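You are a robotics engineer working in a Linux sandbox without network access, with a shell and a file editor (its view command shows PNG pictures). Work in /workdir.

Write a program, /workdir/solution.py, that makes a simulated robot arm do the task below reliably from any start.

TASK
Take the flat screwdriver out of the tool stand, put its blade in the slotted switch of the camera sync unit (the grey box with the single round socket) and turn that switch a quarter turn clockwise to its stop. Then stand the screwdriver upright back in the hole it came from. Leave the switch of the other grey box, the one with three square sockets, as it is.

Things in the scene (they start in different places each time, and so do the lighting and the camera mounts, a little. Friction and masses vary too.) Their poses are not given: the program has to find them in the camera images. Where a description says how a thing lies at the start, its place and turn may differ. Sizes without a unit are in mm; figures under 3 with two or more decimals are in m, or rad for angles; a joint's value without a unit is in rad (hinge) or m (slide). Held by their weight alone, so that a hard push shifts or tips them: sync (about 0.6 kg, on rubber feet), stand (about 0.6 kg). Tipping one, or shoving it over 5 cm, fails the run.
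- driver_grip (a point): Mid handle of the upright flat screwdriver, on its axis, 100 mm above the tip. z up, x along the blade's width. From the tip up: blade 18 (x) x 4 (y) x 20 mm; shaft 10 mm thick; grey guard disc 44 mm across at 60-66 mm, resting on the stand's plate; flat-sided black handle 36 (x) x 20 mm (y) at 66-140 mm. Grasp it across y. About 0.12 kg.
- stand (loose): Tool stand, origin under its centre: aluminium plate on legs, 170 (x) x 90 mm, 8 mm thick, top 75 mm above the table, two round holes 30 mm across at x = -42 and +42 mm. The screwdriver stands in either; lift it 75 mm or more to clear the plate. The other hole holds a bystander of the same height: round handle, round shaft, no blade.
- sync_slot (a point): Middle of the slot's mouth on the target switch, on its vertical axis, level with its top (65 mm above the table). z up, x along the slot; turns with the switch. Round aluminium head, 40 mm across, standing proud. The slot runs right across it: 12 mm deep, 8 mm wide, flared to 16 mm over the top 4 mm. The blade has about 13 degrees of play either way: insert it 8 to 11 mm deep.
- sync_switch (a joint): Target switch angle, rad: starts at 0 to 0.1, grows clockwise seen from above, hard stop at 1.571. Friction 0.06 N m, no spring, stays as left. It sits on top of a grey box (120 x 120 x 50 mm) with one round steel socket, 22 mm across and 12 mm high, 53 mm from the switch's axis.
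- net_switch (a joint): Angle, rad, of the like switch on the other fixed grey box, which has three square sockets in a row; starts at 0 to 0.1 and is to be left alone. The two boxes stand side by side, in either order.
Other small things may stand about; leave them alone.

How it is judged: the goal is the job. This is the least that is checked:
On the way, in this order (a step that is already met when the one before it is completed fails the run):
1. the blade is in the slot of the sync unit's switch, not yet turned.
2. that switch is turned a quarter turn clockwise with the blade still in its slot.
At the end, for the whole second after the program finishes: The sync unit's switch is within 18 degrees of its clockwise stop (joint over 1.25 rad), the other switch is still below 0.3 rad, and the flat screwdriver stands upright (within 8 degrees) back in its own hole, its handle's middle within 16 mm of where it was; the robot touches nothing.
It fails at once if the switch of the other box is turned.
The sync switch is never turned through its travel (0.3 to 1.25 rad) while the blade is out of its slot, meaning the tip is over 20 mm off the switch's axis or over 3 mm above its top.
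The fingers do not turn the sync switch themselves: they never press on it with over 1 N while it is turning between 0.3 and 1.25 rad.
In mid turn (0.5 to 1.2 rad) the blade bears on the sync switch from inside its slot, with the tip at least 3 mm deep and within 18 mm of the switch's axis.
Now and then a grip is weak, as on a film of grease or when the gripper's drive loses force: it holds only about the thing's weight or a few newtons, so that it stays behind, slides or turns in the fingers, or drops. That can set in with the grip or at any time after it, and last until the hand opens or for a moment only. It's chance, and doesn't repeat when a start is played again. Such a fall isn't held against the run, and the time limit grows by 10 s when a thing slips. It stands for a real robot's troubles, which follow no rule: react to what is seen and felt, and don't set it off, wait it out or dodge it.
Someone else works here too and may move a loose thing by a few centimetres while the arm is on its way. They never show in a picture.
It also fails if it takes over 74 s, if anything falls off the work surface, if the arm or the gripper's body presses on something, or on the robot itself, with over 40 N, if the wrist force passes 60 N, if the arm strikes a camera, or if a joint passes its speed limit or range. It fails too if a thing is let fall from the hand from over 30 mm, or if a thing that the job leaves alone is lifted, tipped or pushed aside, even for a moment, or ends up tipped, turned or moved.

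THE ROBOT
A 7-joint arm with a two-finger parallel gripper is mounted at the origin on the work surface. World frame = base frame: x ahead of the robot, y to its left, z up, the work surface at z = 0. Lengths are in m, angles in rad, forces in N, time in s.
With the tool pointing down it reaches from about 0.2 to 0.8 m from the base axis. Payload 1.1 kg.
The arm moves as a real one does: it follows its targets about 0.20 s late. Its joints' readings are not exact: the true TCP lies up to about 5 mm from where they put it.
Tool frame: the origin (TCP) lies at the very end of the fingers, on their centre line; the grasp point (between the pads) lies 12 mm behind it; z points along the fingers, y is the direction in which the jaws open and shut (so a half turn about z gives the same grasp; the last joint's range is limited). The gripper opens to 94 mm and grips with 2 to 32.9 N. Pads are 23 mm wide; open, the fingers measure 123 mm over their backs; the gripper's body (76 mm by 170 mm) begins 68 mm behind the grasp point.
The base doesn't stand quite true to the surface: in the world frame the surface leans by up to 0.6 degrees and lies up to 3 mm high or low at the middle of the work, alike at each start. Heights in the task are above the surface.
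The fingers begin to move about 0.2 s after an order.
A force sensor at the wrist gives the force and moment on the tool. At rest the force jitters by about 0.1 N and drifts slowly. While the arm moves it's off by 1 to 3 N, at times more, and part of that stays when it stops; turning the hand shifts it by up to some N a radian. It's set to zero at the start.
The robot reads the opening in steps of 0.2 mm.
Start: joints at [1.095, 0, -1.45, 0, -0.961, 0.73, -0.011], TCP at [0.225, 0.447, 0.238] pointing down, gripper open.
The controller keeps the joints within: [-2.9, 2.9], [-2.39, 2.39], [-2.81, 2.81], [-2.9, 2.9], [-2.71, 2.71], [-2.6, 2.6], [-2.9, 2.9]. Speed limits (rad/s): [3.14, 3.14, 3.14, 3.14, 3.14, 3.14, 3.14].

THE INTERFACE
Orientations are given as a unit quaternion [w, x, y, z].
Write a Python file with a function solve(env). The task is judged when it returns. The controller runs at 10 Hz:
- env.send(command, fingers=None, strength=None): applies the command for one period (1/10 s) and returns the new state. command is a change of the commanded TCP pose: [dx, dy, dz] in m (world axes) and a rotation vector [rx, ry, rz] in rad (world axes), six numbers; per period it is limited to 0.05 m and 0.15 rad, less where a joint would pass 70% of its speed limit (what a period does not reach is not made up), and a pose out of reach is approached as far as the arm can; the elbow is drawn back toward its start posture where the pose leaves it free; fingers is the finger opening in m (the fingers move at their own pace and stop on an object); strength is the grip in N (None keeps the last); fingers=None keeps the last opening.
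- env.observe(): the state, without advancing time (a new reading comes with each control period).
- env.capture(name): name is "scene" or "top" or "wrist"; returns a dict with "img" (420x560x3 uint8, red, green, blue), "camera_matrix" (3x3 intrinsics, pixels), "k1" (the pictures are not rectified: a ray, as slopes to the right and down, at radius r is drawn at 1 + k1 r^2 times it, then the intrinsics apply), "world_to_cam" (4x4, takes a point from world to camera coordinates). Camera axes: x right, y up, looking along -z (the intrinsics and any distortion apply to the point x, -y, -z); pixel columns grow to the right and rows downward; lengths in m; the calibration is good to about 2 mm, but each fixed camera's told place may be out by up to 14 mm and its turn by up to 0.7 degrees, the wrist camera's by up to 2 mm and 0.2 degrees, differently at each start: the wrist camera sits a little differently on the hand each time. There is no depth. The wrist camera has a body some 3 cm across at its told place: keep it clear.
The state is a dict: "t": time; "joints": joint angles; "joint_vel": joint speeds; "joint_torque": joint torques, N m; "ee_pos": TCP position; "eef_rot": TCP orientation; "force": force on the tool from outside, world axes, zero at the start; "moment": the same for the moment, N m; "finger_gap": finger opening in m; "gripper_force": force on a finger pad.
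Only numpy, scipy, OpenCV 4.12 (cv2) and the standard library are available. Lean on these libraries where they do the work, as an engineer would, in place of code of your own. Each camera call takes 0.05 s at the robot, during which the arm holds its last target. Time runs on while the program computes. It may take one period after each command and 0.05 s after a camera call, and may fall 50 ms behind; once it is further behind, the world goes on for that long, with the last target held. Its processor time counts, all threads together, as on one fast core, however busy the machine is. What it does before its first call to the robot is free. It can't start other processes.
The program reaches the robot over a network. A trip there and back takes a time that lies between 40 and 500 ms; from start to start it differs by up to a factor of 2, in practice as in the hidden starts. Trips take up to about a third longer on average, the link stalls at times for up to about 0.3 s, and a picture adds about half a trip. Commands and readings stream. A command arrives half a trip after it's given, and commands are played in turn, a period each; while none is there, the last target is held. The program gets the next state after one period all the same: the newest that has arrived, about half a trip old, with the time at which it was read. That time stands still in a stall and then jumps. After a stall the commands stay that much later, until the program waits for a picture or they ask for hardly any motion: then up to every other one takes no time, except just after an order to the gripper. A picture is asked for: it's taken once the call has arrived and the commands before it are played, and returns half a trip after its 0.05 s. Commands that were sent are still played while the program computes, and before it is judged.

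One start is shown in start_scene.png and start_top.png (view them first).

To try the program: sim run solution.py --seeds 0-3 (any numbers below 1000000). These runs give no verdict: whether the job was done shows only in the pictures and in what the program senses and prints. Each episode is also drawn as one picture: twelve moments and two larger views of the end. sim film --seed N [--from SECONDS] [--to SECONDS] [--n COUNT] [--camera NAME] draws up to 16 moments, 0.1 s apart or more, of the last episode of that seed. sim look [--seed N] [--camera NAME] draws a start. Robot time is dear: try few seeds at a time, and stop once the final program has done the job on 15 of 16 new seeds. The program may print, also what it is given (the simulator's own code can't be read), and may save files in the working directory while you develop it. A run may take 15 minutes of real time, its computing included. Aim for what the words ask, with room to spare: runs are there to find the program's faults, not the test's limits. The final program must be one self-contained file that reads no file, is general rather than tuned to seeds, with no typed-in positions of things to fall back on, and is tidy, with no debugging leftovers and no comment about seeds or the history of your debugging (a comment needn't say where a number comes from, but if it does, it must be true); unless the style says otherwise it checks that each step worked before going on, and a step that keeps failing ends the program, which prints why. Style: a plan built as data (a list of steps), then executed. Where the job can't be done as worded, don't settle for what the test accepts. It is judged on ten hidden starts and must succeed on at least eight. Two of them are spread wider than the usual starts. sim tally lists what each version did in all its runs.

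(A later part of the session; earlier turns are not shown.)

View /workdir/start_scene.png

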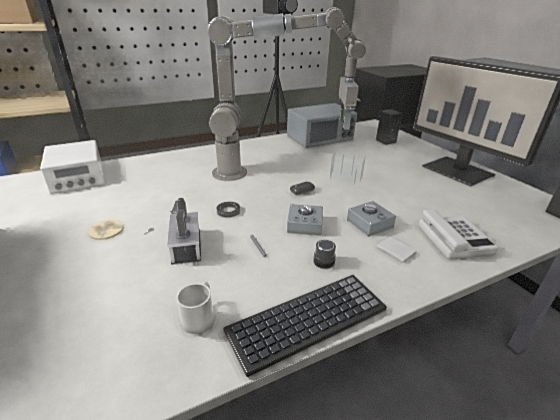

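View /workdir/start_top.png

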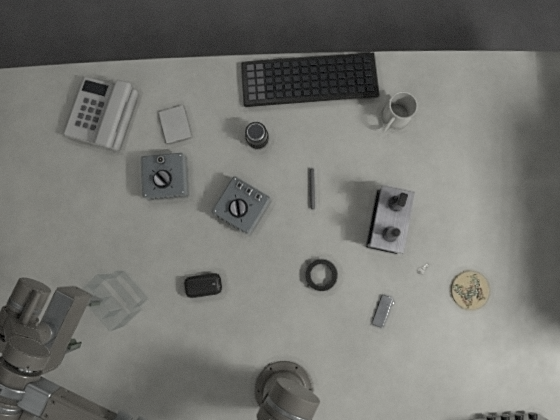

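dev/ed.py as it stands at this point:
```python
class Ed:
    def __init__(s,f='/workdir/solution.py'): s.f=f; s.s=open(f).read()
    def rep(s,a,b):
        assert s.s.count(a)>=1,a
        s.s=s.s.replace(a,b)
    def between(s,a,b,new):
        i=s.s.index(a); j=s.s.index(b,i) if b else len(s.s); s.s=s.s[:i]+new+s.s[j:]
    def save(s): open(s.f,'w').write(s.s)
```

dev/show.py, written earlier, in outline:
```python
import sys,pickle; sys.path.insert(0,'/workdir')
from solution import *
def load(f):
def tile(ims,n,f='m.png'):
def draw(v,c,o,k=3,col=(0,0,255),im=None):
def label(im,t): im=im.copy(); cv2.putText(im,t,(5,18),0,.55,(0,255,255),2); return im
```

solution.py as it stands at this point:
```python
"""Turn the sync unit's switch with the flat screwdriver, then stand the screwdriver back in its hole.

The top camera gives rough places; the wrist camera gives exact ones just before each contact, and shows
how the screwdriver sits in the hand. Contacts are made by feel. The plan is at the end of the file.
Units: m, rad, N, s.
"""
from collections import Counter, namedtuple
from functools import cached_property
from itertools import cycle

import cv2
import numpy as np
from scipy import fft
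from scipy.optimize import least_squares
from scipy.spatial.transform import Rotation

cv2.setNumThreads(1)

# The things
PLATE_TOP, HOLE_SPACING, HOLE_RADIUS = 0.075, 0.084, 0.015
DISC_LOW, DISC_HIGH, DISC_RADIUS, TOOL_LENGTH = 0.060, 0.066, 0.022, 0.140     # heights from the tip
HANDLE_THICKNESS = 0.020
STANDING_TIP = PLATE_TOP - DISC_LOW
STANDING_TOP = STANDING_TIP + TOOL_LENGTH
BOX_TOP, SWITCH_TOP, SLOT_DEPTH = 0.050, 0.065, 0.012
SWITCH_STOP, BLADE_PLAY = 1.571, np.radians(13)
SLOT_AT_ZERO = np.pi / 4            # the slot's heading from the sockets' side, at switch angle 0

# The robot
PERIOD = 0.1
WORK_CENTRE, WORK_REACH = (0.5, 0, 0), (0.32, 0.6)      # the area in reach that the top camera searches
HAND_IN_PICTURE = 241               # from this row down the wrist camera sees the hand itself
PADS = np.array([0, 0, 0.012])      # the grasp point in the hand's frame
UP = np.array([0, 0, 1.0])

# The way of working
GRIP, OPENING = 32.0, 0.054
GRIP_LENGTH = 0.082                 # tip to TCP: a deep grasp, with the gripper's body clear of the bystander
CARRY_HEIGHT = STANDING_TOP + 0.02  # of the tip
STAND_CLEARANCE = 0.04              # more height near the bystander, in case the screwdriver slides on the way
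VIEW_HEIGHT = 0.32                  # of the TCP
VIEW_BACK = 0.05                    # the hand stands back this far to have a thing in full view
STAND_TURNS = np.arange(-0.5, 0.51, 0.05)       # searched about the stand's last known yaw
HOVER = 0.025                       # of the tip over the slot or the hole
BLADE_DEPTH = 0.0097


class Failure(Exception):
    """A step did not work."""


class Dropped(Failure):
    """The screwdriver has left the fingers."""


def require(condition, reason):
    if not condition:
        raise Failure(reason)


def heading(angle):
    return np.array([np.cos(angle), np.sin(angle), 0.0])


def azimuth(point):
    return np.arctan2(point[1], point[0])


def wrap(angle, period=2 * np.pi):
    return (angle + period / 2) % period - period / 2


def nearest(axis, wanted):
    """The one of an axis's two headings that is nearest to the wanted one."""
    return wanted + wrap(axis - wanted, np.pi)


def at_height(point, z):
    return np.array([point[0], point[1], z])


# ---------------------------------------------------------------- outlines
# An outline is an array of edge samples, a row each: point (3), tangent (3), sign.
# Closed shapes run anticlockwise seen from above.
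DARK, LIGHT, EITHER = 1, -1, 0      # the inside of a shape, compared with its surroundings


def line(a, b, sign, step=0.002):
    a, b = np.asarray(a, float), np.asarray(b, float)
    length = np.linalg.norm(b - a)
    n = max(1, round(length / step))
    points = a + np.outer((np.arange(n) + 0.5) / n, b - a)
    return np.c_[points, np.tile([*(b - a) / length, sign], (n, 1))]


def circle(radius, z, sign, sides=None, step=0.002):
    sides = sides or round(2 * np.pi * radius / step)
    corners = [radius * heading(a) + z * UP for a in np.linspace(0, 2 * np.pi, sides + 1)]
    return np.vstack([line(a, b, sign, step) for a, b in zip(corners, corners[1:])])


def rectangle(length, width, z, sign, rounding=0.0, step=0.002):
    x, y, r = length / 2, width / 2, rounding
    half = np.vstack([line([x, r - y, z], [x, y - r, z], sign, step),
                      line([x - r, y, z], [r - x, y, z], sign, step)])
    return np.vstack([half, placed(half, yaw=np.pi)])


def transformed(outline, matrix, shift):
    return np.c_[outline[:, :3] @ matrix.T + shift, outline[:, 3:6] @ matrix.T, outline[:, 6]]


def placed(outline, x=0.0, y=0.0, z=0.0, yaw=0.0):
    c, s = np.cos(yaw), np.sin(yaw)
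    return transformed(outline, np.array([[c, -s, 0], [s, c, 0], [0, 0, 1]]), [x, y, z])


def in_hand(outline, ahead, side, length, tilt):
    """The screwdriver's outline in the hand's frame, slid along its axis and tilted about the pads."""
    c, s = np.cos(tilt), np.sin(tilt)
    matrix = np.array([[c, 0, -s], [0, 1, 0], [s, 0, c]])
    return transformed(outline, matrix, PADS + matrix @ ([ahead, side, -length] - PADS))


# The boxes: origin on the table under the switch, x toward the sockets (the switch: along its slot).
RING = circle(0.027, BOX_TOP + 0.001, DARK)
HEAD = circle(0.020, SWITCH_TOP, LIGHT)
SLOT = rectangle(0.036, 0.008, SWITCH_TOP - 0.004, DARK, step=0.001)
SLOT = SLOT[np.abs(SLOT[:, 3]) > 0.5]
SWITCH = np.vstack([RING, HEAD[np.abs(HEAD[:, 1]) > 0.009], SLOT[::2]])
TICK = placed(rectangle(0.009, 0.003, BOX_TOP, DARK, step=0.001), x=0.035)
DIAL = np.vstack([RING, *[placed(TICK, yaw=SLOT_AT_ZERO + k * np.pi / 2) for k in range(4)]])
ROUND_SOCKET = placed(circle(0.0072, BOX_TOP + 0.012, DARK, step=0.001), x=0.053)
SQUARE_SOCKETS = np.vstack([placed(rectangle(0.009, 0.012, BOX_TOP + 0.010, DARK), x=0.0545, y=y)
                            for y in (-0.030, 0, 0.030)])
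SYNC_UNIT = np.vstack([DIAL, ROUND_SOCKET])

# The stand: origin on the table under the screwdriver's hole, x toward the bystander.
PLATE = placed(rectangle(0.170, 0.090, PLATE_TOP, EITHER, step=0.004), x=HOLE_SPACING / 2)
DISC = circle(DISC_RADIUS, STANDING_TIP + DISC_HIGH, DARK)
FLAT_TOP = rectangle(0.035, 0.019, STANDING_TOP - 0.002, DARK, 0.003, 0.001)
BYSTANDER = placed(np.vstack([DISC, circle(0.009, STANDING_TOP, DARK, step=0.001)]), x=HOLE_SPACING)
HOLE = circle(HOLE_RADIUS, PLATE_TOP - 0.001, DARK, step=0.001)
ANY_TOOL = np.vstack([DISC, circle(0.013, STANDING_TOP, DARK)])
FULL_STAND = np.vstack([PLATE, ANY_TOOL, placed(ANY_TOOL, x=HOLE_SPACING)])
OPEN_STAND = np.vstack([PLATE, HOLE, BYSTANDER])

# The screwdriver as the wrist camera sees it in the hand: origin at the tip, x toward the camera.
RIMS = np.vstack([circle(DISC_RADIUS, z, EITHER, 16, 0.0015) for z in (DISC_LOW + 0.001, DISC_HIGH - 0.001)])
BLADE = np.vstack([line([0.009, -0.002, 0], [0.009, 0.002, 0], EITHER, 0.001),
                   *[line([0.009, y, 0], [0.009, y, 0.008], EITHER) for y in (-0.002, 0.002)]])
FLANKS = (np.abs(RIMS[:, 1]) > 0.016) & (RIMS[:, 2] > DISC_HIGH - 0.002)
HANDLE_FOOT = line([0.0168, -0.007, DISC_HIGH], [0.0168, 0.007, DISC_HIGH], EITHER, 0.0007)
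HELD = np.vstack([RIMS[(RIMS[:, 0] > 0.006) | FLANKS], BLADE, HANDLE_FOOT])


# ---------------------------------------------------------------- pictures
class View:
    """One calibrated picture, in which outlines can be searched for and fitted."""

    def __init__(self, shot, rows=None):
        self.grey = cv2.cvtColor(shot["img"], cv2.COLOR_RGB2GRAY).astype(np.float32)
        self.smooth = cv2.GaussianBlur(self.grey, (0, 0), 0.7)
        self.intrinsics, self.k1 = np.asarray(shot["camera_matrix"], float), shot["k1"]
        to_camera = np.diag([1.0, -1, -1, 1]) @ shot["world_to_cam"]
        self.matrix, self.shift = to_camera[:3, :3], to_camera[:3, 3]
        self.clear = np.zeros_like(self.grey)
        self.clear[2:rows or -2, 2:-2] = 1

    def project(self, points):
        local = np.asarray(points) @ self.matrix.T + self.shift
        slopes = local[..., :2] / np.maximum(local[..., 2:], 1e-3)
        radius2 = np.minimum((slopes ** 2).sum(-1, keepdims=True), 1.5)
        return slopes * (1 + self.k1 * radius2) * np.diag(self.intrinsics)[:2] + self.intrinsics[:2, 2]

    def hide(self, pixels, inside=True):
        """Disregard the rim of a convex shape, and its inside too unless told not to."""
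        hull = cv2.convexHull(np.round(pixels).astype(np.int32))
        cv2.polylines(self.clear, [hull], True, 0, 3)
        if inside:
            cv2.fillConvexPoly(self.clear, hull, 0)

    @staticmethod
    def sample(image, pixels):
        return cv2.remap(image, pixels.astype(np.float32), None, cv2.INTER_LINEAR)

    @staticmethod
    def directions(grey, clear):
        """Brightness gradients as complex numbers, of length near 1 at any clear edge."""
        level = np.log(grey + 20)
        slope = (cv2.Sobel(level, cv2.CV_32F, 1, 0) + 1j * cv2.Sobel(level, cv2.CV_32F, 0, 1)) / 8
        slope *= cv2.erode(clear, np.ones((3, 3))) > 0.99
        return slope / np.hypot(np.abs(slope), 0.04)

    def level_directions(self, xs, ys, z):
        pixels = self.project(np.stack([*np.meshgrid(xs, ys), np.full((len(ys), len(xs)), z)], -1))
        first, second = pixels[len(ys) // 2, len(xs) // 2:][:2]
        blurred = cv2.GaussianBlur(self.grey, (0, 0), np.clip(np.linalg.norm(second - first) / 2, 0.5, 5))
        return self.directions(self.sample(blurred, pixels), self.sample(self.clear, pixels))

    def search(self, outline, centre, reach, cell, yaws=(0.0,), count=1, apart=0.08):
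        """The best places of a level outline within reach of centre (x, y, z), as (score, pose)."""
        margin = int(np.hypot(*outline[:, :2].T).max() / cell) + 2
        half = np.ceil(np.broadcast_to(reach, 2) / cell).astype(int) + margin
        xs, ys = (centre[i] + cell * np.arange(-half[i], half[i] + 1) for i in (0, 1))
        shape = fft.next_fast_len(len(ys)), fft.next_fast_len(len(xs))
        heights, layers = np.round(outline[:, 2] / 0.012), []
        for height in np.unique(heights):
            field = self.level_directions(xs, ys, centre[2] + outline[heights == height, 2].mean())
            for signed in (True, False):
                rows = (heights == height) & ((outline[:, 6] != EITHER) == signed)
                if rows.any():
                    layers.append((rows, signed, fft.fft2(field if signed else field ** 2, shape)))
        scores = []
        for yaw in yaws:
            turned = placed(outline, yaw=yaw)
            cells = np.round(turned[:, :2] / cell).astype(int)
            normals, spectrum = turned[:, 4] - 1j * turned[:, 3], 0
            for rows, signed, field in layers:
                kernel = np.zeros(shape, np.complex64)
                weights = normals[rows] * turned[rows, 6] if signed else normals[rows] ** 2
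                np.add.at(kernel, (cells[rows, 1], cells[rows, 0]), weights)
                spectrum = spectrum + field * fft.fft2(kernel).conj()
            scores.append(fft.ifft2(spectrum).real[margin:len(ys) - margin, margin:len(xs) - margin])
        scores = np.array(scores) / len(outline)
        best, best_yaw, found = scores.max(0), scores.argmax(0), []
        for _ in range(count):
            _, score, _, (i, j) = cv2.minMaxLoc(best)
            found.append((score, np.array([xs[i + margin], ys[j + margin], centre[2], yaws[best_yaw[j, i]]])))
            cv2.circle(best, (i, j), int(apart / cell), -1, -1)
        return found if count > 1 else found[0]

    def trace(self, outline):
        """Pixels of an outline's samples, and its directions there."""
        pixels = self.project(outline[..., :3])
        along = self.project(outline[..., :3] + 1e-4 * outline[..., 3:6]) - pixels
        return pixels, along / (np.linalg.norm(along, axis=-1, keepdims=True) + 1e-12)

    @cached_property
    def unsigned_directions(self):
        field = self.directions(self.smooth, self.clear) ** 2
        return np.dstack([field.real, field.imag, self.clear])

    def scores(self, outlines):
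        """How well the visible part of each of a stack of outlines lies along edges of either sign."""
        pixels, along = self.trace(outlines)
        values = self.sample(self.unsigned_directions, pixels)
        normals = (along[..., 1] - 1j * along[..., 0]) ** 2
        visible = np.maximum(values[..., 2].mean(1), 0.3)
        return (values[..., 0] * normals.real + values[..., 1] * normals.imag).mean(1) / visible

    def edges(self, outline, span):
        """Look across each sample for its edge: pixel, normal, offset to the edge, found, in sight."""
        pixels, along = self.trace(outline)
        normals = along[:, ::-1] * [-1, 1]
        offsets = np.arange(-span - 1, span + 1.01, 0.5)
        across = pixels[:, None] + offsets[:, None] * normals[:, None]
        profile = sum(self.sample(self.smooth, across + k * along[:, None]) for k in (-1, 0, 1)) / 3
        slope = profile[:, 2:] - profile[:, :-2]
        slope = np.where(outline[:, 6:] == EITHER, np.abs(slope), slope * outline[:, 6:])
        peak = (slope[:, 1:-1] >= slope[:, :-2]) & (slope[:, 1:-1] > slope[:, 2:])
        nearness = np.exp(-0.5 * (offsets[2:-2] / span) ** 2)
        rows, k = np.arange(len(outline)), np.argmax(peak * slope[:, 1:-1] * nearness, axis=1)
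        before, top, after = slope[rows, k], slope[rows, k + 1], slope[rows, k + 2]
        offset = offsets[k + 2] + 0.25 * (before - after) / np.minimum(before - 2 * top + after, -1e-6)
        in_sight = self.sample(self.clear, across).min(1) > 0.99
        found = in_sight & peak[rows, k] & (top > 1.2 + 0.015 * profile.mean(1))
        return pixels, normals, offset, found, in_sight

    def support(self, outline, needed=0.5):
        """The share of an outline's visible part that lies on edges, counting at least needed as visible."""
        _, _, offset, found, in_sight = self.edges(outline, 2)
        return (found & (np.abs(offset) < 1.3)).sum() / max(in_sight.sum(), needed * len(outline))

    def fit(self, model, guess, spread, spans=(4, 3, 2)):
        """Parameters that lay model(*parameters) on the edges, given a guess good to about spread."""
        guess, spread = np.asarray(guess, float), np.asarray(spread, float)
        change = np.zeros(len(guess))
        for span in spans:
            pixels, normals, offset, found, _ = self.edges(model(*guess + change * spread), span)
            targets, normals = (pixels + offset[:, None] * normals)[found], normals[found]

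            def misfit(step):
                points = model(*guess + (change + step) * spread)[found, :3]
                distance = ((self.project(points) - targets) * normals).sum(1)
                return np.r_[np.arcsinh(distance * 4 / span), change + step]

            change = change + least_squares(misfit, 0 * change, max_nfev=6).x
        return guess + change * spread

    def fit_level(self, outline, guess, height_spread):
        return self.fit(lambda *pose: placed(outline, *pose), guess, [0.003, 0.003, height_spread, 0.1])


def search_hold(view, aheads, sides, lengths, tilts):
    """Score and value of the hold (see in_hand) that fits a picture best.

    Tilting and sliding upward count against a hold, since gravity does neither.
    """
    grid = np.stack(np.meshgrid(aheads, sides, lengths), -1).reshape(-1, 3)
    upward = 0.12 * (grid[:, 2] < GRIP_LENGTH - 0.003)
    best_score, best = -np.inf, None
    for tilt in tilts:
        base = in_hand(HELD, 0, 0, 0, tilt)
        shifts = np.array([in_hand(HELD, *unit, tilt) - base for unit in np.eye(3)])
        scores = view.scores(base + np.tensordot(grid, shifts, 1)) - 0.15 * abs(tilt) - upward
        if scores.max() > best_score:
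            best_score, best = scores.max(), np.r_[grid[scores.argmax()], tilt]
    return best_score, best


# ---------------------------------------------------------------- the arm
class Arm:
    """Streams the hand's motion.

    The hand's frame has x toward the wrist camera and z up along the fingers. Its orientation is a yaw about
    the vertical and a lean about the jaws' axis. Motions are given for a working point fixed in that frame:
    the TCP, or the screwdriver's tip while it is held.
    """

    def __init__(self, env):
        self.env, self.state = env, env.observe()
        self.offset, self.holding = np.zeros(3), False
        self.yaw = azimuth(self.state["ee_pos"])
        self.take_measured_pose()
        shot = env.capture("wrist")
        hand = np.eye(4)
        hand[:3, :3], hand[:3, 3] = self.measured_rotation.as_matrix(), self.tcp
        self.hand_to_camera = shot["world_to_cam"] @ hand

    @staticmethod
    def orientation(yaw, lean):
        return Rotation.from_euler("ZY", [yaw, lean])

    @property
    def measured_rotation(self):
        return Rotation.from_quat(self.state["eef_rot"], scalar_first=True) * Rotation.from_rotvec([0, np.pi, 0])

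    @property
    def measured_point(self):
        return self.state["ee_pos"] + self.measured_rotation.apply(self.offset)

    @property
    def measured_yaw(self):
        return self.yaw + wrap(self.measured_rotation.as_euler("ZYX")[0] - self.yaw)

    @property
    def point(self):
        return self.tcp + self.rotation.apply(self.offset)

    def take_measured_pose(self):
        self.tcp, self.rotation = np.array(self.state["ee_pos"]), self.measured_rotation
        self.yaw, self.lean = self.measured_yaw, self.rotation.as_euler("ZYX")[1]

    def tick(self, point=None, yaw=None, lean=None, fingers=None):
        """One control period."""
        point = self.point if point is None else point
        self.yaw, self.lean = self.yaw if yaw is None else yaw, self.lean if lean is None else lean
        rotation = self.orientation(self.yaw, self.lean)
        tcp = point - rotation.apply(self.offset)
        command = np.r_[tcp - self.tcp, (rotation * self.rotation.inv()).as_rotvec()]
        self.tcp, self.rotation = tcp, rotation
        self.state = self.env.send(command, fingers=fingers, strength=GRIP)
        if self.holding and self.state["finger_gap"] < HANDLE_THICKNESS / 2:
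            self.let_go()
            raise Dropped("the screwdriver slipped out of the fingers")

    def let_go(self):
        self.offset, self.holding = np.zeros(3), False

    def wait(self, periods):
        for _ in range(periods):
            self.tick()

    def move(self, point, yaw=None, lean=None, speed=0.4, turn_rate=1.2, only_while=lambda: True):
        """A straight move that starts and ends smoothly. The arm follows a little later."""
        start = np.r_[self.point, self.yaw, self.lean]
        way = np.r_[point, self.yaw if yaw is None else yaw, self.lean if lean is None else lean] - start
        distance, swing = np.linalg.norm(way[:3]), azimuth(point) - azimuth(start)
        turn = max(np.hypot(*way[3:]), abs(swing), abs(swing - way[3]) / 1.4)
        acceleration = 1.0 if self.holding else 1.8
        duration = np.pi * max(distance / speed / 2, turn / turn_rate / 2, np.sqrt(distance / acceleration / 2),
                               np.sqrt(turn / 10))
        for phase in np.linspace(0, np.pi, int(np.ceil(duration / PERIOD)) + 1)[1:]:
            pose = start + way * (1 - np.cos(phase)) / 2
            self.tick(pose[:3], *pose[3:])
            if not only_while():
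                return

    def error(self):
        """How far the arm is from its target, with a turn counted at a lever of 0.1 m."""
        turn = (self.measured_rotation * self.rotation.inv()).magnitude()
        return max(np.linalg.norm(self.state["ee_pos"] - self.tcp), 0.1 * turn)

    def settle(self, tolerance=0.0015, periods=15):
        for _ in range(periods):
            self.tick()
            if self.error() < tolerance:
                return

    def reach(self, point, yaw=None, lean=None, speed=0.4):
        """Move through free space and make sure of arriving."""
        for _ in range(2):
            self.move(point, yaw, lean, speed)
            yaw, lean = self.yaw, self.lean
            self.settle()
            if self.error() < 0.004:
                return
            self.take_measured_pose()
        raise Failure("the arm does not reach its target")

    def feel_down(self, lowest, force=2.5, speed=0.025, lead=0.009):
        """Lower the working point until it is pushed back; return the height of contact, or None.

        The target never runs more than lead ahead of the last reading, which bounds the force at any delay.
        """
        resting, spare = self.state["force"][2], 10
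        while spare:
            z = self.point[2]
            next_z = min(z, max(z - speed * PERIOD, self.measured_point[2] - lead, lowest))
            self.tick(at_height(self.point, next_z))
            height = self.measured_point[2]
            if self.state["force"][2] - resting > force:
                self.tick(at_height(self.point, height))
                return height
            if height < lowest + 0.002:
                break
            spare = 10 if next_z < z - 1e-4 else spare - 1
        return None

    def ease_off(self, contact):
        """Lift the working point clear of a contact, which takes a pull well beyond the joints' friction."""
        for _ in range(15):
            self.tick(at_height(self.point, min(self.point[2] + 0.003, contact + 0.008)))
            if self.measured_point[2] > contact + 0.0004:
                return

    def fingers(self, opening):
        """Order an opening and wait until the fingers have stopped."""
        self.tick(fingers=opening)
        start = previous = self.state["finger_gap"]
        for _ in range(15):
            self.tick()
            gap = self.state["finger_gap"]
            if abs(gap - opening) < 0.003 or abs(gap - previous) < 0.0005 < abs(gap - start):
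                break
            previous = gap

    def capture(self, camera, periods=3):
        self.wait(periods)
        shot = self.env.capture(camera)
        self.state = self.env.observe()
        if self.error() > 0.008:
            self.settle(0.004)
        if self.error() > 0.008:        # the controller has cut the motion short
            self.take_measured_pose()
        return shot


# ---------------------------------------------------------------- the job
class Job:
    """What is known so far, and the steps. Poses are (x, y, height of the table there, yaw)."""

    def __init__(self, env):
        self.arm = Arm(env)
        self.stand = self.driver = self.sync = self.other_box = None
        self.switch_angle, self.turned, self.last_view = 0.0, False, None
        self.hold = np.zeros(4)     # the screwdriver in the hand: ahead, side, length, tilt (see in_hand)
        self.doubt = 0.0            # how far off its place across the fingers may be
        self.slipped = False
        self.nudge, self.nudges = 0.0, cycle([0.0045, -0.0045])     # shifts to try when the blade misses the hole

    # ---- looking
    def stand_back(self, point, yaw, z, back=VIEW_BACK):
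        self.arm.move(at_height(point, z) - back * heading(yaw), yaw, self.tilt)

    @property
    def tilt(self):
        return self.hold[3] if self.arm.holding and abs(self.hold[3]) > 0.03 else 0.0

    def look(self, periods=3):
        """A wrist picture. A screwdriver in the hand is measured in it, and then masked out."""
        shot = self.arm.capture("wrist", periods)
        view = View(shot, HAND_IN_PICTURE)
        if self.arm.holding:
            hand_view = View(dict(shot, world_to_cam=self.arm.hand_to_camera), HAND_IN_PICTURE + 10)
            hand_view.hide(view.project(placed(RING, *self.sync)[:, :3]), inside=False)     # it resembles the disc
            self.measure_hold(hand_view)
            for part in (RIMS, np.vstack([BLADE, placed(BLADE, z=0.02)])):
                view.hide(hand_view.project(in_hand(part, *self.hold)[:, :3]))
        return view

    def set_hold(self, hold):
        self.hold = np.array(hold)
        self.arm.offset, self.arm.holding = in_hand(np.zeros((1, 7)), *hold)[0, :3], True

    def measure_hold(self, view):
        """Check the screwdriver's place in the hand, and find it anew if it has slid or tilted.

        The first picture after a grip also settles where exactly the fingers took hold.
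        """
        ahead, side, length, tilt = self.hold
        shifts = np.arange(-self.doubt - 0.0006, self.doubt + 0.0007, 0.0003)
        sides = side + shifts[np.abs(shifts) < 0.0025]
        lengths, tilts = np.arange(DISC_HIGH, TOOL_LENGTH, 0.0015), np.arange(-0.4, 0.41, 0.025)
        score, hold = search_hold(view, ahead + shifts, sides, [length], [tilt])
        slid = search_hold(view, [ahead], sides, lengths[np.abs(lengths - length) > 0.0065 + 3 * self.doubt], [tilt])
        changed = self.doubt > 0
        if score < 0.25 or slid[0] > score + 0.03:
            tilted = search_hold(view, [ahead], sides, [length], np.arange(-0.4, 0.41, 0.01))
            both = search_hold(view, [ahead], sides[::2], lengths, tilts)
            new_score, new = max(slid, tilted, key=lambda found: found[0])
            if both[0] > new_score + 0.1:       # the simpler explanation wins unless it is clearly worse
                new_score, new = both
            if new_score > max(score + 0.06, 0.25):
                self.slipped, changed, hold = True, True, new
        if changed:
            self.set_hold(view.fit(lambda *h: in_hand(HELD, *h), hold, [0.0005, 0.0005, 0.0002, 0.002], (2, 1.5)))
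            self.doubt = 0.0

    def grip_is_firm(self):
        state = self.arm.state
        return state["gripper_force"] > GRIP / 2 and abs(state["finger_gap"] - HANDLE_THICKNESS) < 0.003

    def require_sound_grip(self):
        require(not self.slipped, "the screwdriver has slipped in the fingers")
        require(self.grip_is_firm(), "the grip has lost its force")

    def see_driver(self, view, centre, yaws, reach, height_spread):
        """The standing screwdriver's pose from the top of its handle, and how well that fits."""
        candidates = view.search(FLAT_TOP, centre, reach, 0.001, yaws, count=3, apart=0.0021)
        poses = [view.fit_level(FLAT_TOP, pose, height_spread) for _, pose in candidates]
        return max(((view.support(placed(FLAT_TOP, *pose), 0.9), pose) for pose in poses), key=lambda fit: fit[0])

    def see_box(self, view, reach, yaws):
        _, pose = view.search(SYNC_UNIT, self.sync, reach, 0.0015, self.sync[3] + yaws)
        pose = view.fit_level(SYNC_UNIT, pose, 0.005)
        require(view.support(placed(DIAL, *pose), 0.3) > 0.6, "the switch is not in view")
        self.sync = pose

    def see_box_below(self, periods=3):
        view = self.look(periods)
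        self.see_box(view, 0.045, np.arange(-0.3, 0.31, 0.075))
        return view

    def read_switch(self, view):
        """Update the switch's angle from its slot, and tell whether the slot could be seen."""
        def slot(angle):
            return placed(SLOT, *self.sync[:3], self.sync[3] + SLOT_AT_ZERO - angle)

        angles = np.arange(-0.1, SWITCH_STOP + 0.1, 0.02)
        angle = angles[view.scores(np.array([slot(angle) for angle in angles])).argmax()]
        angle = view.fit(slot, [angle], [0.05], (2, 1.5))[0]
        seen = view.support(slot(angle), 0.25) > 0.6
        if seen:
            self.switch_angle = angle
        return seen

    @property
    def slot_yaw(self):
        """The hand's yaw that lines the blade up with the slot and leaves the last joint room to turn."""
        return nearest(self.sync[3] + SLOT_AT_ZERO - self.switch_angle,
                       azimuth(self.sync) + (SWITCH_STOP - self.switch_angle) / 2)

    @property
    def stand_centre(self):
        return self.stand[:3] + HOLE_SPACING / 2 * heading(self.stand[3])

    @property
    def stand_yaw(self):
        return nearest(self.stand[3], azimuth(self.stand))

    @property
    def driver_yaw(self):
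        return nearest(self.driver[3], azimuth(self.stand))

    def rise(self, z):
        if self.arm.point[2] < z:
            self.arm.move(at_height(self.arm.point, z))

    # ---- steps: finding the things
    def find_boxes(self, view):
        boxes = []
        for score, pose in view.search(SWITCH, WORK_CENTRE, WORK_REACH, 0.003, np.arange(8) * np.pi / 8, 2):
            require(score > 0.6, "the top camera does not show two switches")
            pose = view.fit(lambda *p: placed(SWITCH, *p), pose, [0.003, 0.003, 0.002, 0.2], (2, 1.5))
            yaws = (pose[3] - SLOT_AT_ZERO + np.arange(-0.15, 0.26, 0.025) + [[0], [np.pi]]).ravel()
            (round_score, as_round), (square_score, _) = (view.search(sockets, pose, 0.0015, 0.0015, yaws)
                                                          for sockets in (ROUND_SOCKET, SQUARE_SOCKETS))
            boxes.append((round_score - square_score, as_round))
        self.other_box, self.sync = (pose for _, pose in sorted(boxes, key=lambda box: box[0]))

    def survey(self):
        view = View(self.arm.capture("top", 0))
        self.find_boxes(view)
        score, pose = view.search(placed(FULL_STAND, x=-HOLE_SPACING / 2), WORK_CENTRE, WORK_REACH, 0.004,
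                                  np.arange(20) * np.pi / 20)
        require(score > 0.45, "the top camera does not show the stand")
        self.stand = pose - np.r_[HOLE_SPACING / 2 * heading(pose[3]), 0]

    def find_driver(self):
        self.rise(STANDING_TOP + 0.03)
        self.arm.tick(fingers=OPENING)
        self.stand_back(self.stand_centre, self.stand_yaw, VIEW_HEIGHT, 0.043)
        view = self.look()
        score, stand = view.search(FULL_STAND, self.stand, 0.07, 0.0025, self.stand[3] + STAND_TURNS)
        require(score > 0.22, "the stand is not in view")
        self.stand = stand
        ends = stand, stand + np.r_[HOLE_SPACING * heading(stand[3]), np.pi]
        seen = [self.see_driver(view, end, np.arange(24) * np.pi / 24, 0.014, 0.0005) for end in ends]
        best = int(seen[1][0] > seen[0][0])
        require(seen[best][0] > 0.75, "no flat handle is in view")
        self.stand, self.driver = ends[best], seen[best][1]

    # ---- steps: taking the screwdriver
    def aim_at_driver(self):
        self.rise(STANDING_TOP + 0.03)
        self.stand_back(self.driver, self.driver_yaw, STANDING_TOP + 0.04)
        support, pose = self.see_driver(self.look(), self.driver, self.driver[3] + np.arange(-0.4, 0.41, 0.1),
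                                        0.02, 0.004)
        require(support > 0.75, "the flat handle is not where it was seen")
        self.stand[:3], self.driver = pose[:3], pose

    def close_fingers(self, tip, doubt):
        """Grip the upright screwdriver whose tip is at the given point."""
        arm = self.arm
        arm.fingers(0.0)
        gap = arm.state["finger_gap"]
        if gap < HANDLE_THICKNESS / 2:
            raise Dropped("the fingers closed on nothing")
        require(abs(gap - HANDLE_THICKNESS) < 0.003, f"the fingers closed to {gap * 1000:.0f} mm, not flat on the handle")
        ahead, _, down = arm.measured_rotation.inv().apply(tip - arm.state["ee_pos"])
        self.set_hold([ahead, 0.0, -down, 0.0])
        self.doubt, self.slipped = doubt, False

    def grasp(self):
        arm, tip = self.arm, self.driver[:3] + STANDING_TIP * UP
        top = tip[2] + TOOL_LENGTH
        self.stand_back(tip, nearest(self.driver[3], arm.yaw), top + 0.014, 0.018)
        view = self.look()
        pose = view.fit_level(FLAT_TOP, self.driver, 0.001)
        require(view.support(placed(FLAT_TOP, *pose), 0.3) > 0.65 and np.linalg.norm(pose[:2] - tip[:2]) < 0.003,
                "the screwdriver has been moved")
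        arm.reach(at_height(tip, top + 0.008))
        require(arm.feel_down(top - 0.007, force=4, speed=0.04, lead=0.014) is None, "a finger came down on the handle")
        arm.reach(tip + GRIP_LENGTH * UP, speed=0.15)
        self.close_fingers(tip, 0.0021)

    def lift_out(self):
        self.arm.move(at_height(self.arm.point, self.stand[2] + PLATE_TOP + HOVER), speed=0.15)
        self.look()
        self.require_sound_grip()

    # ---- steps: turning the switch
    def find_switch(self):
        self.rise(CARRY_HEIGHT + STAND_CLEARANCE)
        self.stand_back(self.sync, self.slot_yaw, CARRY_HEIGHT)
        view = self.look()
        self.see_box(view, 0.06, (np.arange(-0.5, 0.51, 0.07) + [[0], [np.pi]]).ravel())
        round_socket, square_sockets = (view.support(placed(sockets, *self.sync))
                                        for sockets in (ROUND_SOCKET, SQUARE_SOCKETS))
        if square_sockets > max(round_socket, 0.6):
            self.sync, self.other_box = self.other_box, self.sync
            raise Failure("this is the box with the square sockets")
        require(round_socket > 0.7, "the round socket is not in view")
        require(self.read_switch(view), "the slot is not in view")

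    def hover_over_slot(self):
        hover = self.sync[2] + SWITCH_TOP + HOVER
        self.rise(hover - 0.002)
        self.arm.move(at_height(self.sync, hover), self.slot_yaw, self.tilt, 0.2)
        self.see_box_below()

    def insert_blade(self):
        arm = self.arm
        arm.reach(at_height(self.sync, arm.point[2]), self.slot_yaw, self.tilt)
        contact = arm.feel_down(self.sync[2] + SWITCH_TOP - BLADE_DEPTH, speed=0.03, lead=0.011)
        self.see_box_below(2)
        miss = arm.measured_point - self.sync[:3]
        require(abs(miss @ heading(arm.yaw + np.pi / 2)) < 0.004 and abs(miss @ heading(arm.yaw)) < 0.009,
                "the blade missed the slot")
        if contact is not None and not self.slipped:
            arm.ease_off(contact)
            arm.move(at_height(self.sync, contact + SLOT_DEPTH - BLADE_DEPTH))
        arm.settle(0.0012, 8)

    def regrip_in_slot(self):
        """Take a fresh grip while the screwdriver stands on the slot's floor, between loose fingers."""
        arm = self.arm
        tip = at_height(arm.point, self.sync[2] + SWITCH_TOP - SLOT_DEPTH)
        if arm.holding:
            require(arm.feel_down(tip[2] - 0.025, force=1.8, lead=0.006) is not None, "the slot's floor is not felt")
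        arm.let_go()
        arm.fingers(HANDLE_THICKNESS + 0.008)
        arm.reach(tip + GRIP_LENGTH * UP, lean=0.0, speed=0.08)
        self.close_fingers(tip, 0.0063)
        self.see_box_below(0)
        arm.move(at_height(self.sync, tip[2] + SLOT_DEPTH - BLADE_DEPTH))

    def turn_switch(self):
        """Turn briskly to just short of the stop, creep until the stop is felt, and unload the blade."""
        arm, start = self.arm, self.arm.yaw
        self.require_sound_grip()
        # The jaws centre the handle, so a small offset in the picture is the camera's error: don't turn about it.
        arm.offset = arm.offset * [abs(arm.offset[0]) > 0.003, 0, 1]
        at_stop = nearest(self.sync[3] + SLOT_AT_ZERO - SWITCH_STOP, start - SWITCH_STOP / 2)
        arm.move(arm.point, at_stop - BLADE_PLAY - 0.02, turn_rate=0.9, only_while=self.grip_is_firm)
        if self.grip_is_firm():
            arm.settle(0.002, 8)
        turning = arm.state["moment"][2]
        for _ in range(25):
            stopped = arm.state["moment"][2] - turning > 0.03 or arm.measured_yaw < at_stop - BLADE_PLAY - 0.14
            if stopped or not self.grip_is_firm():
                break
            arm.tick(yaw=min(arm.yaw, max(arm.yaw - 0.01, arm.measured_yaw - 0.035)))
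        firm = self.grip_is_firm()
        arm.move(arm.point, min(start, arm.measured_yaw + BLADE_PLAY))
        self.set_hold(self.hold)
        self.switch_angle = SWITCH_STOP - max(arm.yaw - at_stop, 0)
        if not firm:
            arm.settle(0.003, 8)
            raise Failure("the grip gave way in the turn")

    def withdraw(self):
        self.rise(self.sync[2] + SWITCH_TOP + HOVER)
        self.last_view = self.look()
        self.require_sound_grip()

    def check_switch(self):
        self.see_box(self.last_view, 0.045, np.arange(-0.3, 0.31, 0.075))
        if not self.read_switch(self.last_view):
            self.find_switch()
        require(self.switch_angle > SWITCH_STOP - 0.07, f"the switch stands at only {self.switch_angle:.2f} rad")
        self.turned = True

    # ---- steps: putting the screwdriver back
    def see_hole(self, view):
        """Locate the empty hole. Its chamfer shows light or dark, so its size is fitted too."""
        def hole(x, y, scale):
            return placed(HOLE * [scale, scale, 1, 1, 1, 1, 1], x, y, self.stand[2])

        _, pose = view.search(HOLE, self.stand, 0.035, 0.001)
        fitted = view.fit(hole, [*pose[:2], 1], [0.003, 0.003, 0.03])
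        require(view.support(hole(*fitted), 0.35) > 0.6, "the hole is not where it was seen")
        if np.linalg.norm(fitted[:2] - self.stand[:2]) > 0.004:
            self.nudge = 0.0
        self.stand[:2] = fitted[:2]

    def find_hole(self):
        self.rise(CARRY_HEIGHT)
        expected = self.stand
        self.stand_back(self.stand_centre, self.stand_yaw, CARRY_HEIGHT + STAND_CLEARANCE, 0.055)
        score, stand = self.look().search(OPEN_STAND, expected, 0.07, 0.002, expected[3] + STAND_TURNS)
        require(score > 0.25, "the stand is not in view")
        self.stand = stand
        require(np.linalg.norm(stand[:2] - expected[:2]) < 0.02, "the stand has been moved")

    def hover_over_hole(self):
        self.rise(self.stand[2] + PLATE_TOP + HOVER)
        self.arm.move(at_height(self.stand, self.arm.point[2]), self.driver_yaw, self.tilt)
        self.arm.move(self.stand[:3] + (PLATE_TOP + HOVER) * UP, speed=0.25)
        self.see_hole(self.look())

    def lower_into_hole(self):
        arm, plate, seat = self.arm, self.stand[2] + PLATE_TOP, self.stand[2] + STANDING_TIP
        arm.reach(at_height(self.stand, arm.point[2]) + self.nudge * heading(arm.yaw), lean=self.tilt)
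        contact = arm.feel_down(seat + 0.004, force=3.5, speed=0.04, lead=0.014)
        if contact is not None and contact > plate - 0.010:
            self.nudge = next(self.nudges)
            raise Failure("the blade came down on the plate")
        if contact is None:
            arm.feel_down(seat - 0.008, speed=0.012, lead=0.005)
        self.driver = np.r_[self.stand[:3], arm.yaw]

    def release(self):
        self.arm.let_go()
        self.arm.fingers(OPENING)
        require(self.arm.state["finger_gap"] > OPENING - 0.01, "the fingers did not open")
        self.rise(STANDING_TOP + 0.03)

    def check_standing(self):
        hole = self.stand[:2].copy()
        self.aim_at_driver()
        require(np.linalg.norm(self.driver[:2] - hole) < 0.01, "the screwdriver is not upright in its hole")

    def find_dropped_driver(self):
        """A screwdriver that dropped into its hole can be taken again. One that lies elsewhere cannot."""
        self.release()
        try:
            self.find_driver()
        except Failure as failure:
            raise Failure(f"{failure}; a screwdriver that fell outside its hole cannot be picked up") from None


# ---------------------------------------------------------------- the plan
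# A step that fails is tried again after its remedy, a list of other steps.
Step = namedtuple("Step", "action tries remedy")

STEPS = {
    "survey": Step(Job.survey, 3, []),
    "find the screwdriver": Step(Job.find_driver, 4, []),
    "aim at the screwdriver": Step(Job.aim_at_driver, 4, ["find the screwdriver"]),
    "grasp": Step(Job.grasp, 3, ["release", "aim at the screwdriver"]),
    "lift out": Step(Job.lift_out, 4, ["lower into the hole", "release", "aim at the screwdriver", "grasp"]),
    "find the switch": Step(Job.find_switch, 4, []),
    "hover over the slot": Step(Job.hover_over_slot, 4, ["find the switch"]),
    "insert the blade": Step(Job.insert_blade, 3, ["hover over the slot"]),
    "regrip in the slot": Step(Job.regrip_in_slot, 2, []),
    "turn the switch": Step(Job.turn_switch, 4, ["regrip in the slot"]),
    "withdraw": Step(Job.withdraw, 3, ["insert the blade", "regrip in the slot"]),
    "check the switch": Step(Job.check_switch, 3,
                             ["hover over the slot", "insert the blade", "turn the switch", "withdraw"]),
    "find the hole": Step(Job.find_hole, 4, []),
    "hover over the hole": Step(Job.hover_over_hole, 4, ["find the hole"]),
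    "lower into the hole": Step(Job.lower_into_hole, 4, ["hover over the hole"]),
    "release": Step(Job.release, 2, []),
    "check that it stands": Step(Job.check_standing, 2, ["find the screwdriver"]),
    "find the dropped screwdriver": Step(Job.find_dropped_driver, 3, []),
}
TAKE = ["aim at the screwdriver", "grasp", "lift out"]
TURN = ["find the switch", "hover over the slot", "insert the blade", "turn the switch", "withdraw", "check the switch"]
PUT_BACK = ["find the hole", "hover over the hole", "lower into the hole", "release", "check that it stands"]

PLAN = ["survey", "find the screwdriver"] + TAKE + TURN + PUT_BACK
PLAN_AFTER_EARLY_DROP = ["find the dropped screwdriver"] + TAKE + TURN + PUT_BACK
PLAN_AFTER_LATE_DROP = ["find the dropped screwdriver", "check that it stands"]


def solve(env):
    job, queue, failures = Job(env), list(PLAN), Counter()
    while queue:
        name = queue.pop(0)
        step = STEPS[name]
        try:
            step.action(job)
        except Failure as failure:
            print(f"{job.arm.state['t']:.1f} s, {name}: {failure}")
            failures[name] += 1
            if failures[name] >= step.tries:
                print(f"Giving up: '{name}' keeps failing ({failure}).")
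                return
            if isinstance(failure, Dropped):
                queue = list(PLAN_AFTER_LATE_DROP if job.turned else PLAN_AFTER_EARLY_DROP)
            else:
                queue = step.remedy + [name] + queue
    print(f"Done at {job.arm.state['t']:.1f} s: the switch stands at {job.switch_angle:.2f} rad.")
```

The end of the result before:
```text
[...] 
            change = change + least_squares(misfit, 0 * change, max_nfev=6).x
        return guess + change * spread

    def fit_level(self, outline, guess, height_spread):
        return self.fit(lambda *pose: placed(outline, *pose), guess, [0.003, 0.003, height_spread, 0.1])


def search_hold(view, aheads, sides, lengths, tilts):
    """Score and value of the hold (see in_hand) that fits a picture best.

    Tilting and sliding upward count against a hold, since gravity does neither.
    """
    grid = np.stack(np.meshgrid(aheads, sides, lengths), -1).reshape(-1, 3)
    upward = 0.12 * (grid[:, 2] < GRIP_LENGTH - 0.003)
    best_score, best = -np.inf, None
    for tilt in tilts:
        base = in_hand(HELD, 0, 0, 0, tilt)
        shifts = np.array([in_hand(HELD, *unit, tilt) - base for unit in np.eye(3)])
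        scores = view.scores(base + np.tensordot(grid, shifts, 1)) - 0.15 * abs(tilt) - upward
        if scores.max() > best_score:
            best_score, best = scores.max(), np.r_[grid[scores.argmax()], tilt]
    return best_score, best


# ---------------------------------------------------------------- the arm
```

```bash
cd /workdir/dev; python3 - <<'E'
from ed import *
e=Ed()
e.rep('f"the fingers closed to {gap * 1000:.0f} mm, not flat on the handle"','f"the fingers stopped {gap * 1000:.0f} mm apart"')
e.rep('self.stand_back(tip, nearest(self.driver[3], arm.yaw), top','self.stand_back(tip, self.driver_yaw, top')
e.rep('how the screwdriver sits in the hand. Contacts are made by feel. The plan is at the end of the file.','how the screwdriver sits in the hand. The wrist force guards the descents. The plan is at the end of the file.')
e.rep('BLADE_DEPTH = 0.0097\n','BLADE_DEPTH = 0.0097                # in the slot\n')
e.rep('''# Closed shapes run anticlockwise seen from above.
''','''# Closed shapes run anticlockwise seen from above. Sizes are those of the edges that show in pictures.
''')
e.rep('''    def see_box(self, view, reach, yaws):
''','''    def see_box(self, view, reach, yaws):
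        """Update the sync unit's pose, searching within reach and the given turns of the last one."""
''')
e.save()
E
cd ..; awk 'length>120{print FNR": "length}' solution.py; python3 -m pyflakes solution.py 2>/dev/null; grep -n -i "seed\|debug\|open(" solution.py; sim run solution.py --seeds 1000-1007 | sed 's/peaks (forces.*limit)//; /printed:/d' | cut -c1-220
```

```text
seed 1000: ran (38.53 s, 0.63 s of it while the program computed)
  : {'wrist_N': 9.89, 'joint_speed': 0.43}; upsets: ['sync was moved 30 mm at 14.4 s']
    Done at 37.2 s: the switch stands at 1.56 rad.
seed 1001: ran (42.77 s, 0.33 s of it while the program computed)
  : {'wrist_N': 9.55, 'joint_speed': 0.4}; upsets: ['sync was moved 31 mm at 17.1 s']
    Done at 41.4 s: the switch stands at 1.56 rad.
seed 1002: ran (39.18 s, 0.42 s of it while the program computed)
  : {'wrist_N': 8.65, 'joint_speed': 0.34}
    Done at 37.8 s: the switch stands at 1.57 rad.
seed 1003: ran (37.33 s, 0.24 s of it while the program computed)
  : {'wrist_N': 11.57, 'joint_speed': 0.51}; upsets: ['sync was moved 34 mm at 5.5 s']
    Done at 36.0 s: the switch stands at 1.57 rad.
seed 1004: ran (38.69 s, 0.42 s of it while the program computed)
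  : {'wrist_N': 9.92, 'joint_speed': 0.48}; upsets: ['sync was moved 32 mm at 15.5 s']
    Done at 37.3 s: the switch stands at 1.57 rad.
seed 1005: ran (37.36 s, 0.42 s of it while the program computed)
  : {'wrist_N': 11.11, 'joint_speed': 0.52}
    Done at 36.0 s: the switch stands at 1.56 rad.
seed 1006: ran (40.1 s, 0.43 s of it while the program computed)
  : {'wrist_N': 9.24, 'joint_speed': 0.35}; upsets: ['sync was moved 27 mm at 15.8 s']
    Done at 38.7 s: the switch stands at 1.56 rad.
seed 1007: ran (41.23 s, 0.68 s of it while the program computed)
  : {'wrist_N': 10.58, 'joint_speed': 0.55}; upsets: ['sync was moved 19 mm at 14.1 s']
    Done at 39.9 s: the switch stands at 1.57 rad.
seed 1000 drawn, picture: /workdir/pics/film_57_1000.png
seed 1001 drawn, picture: /workdir/pics/film_57_1001.png
seed 1002 drawn, picture: /workdir/pics/film_57_1002.png
seed 1003 drawn, picture: /workdir/pics/film_57_1003.png
seed 1004 drawn, picture: /workdir/pics/film_57_1004.png
seed 1005 drawn, picture: /workdir/pics/film_57_1005.png
seed 1006 drawn, picture: /workdir/pics/film_57_1006.png
seed 1007 drawn, picture: /workdir/pics/film_57_1007.png
8 run
```

```bash
cd /workdir; sim run solution.py --seeds 1008-1015 | sed 's/peaks (forces.*limit)//; /printed:/d; /drawn/d' | cut -c1-220; sim tally | tail -3
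python3 - <<'E'
import cv2,glob,numpy as np
ims=[]
for s in range(1000,1016):
    im=cv2.imread(sorted(glob.glob(f'pics/film_*_{s}.png'))[-1])[675:]
    t=np.hstack([cv2.resize(im[0:280,170:470],(225,210)),cv2.resize(im[120:290,700:960],(442,289))[30:240]])
    t=np.hstack([cv2.resize(im[0:280,170:470],(238,222)),cv2.resize(im[110:300,690:980],(339,222),interpolation=cv2.INTER_CUBIC)]); cv2.putText(t,str(s),(3,16),0,.6,(0,255,255),2); ims.append(t)
ims+=[ims[0]*0]*2
cv2.imwrite('dev/m.png',np.vstack([np.hstack(ims[i:i+3]) for i in range(0,18,3)]))
E
```

View /workdir/dev/m.png

```text
seed 1008: ran (38.74 s, 0.31 s of it while the program computed)
  : {'wrist_N': 10.75, 'joint_speed': 0.36}; upsets: ['sync was moved 19 mm at 14.8 s']
    Done at 37.4 s: the switch stands at 1.57 rad.
seed 1009: ran (40.98 s, 0.46 s of it while the program computed)
  : {'wrist_N': 11.93, 'joint_speed': 0.52}; upsets: ['sync was moved 32 mm at 15.8 s']
    Done at 39.6 s: the switch stands at 1.57 rad.
seed 1010: ran (37.25 s, 0.37 s of it while the program computed)
  : {'wrist_N': 9.26, 'joint_speed': 0.42}
    Done at 35.9 s: the switch stands at 1.56 rad.
seed 1011: ran (40.47 s, 0.33 s of it while the program computed)
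  : {'wrist_N': 8.61, 'joint_speed': 0.47}; upsets: ['sync was moved 32 mm at 16.2 s']
    Done at 39.1 s: the switch stands at 1.57 rad.
seed 1012: ran (40.03 s, 0.42 s of it while the program computed)
  : {'wrist_N': 8.51, 'joint_speed': 0.33}
    Done at 38.7 s: the switch stands at 1.57 rad.
seed 1013: ran (36.69 s, 0.38 s of it while the program computed)
  : {'wrist_N': 10.42, 'joint_speed': 0.49}; upsets: ['sync was moved 30 mm at 14.2 s']
    Done at 35.3 s: the switch stands at 1.56 rad.
seed 1014: ran (41.1 s, 0.58 s of it while the program computed)
  : {'wrist_N': 9.5, 'joint_speed': 0.41}
    Done at 39.7 s: the switch stands at 1.57 rad.
seed 1015: ran (40.37 s, 0.53 s of it while the program computed)
  : {'wrist_N': 10.76, 'joint_speed': 0.54}; upsets: ['sync was moved 29 mm at 15.7 s']
    Done at 38.9 s: the switch stands at 1.56 rad.
8 run
version 13, dev/j3.py: 1 runs, on seeds 39; peak wrist force 8 N, highest fall 1 mm, largest shift of a thing to be left alone 2 mm
version 14, dev/j4.py: 1 runs, on seeds 40; peak wrist force 24 N, highest fall 0 mm, largest shift of a thing to be left alone 1 mm
version 15, solution.py as it stands: 16 runs, on seeds 1000-1015; peak wrist force 12 N, highest fall 0 mm, largest shift of a thing to be left alone 3 mm
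```

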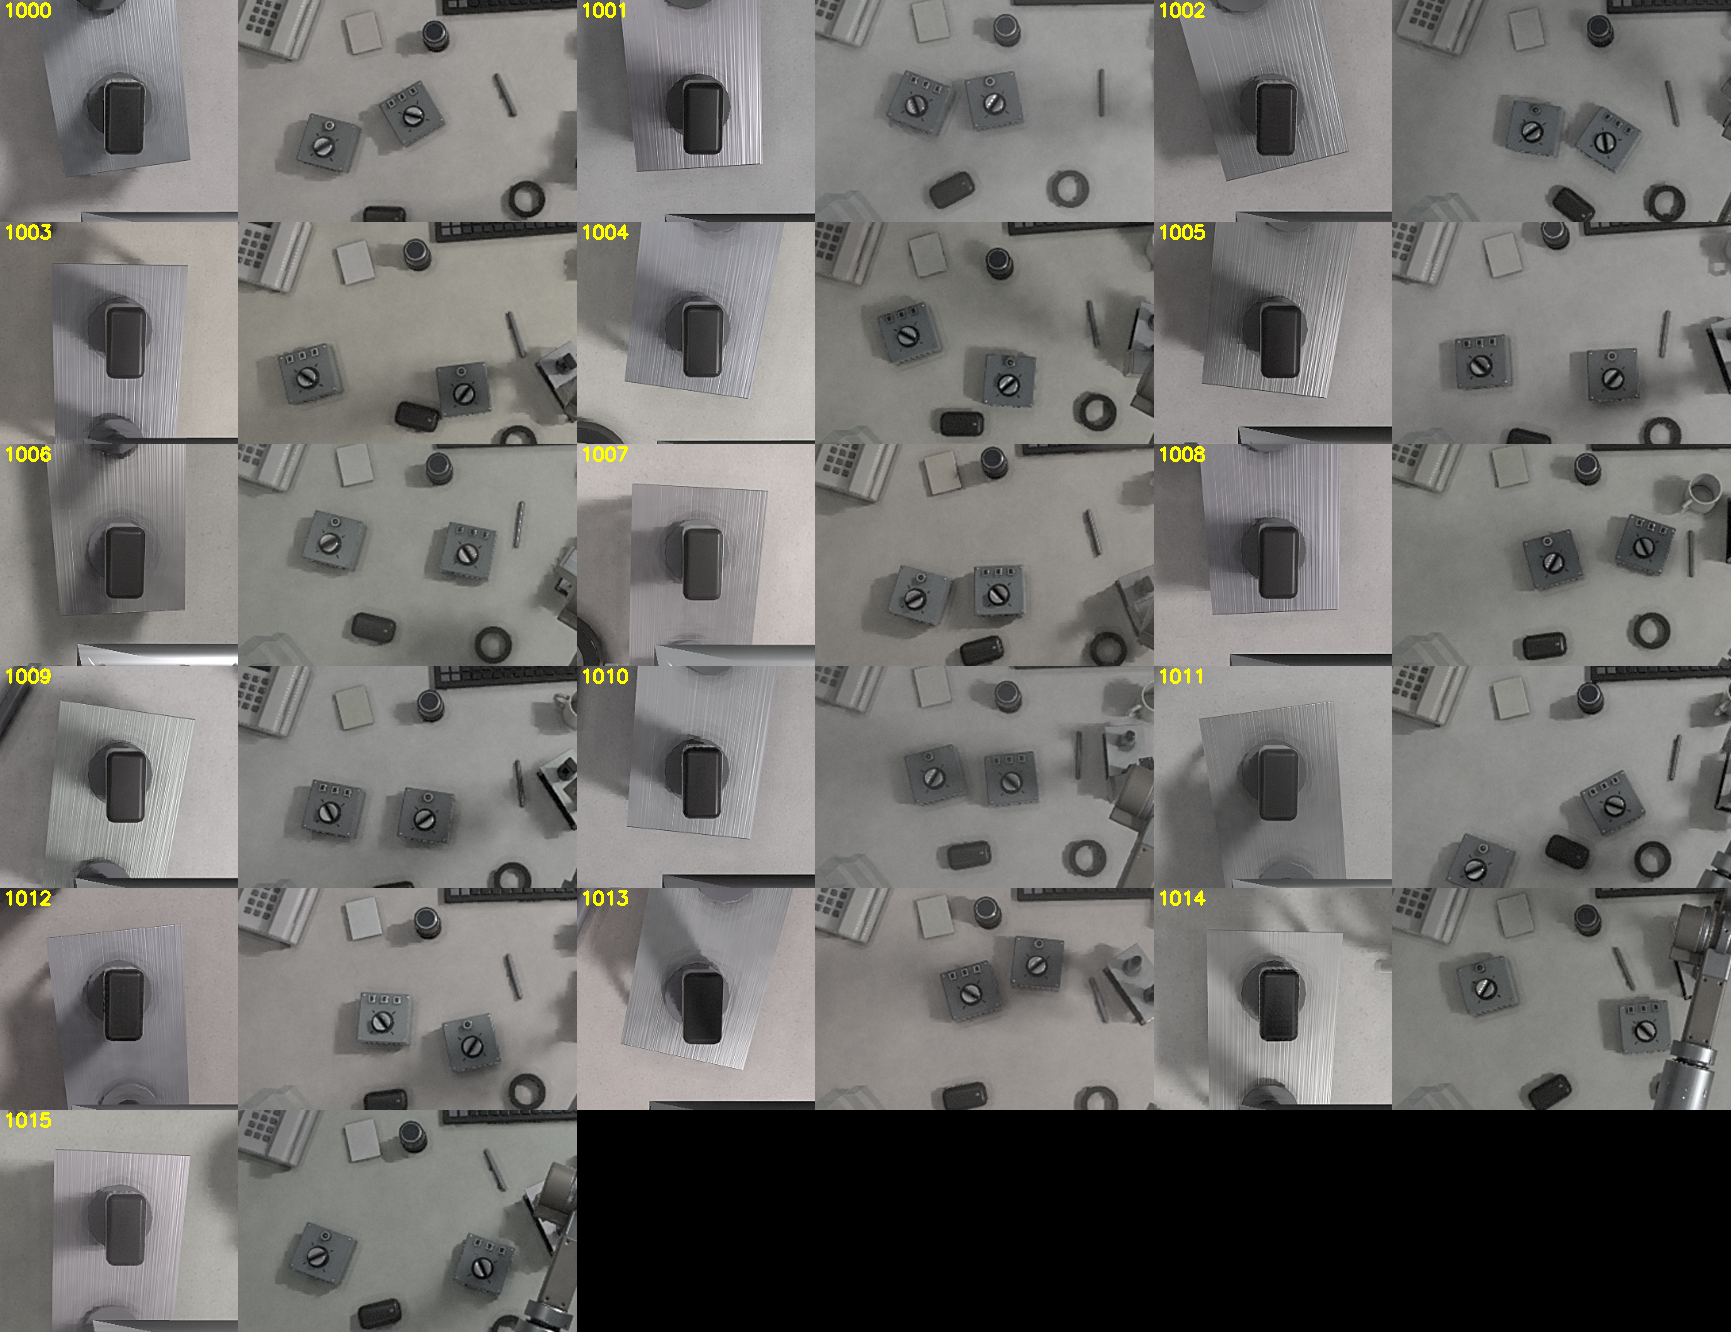

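```bash
cd /workdir/dev; python3 - <<'E'
from show import *
for f in ('221435952','221515403','221608681','221682183','221811699'):
  log,shots,H=load(f)
  a=[j for st,n,c,s,j in shots if st=='withdraw'][0]; b=[j for st,n,c,s,j in shots if st=='find the hole'][0]
  L=[s for n,p,y,s in log if n=='turn the switch'][-45:]
  d=[(a['sync'][2]+.065-(s['ee_pos'][2]-a['hold'][2]))*1000 for s in L]
  print(f,'depth %.1f..%.1f'%(min(d),max(d)),'box shift mm %.1f turn deg %.1f'%(np.linalg.norm((b['sync']-a['sync'])[:2])*1000,np.degrees(b['sync'][3]-a['sync'][3])))
E
cd ..; sim tally | cut -c1-70
```

```text
221435952 depth 9.4..10.7 box shift mm 2.2 turn deg -3.7
221515403 depth 8.9..8.9 box shift mm 0.8 turn deg -0.1
221608681 depth 9.3..11.6 box shift mm 1.5 turn deg -2.8
221682183 depth 8.0..9.1 box shift mm 2.9 turn deg -0.4
221811699 depth 9.0..9.8 box shift mm 1.6 turn deg -0.7
versions 1-3: 4 runs
version 4, dev/rec.py: 6 runs, on seeds 1-5; peak wrist force 21 N, hi
version 5, dev/recq.py: 28 runs, on seeds 6-17,21-36; peak wrist force
version 6, dev/i1.py: 1 runs, on seeds 6; peak wrist force 15 N, highe
version 7, dev/i2.py: 1 runs, on seeds 17; peak wrist force 15 N, high
version 8, dev/i3a.py: 1 runs, on seeds 18; peak wrist force 10 N, hig
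version 9, dev/i3b.py: 1 runs, on seeds 19; peak wrist force 11 N, hig
version 10, dev/i3c.py: 3 runs, on seeds 20; peak wrist force 18 N, hi
version 11, dev/j1.py: 1 runs, on seeds 37; peak wrist force 11 N, hig
version 12, dev/j2.py: 1 runs, on seeds 38; peak wrist force 12 N, hig
version 13, dev/j3.py: 1 runs, on seeds 39; peak wrist force 8 N, high
version 14, dev/j4.py: 1 runs, on seeds 40; peak wrist force 24 N, hig
version 15, solution.py as it stands: 16 runs, on seeds 1000-1015; pea
```

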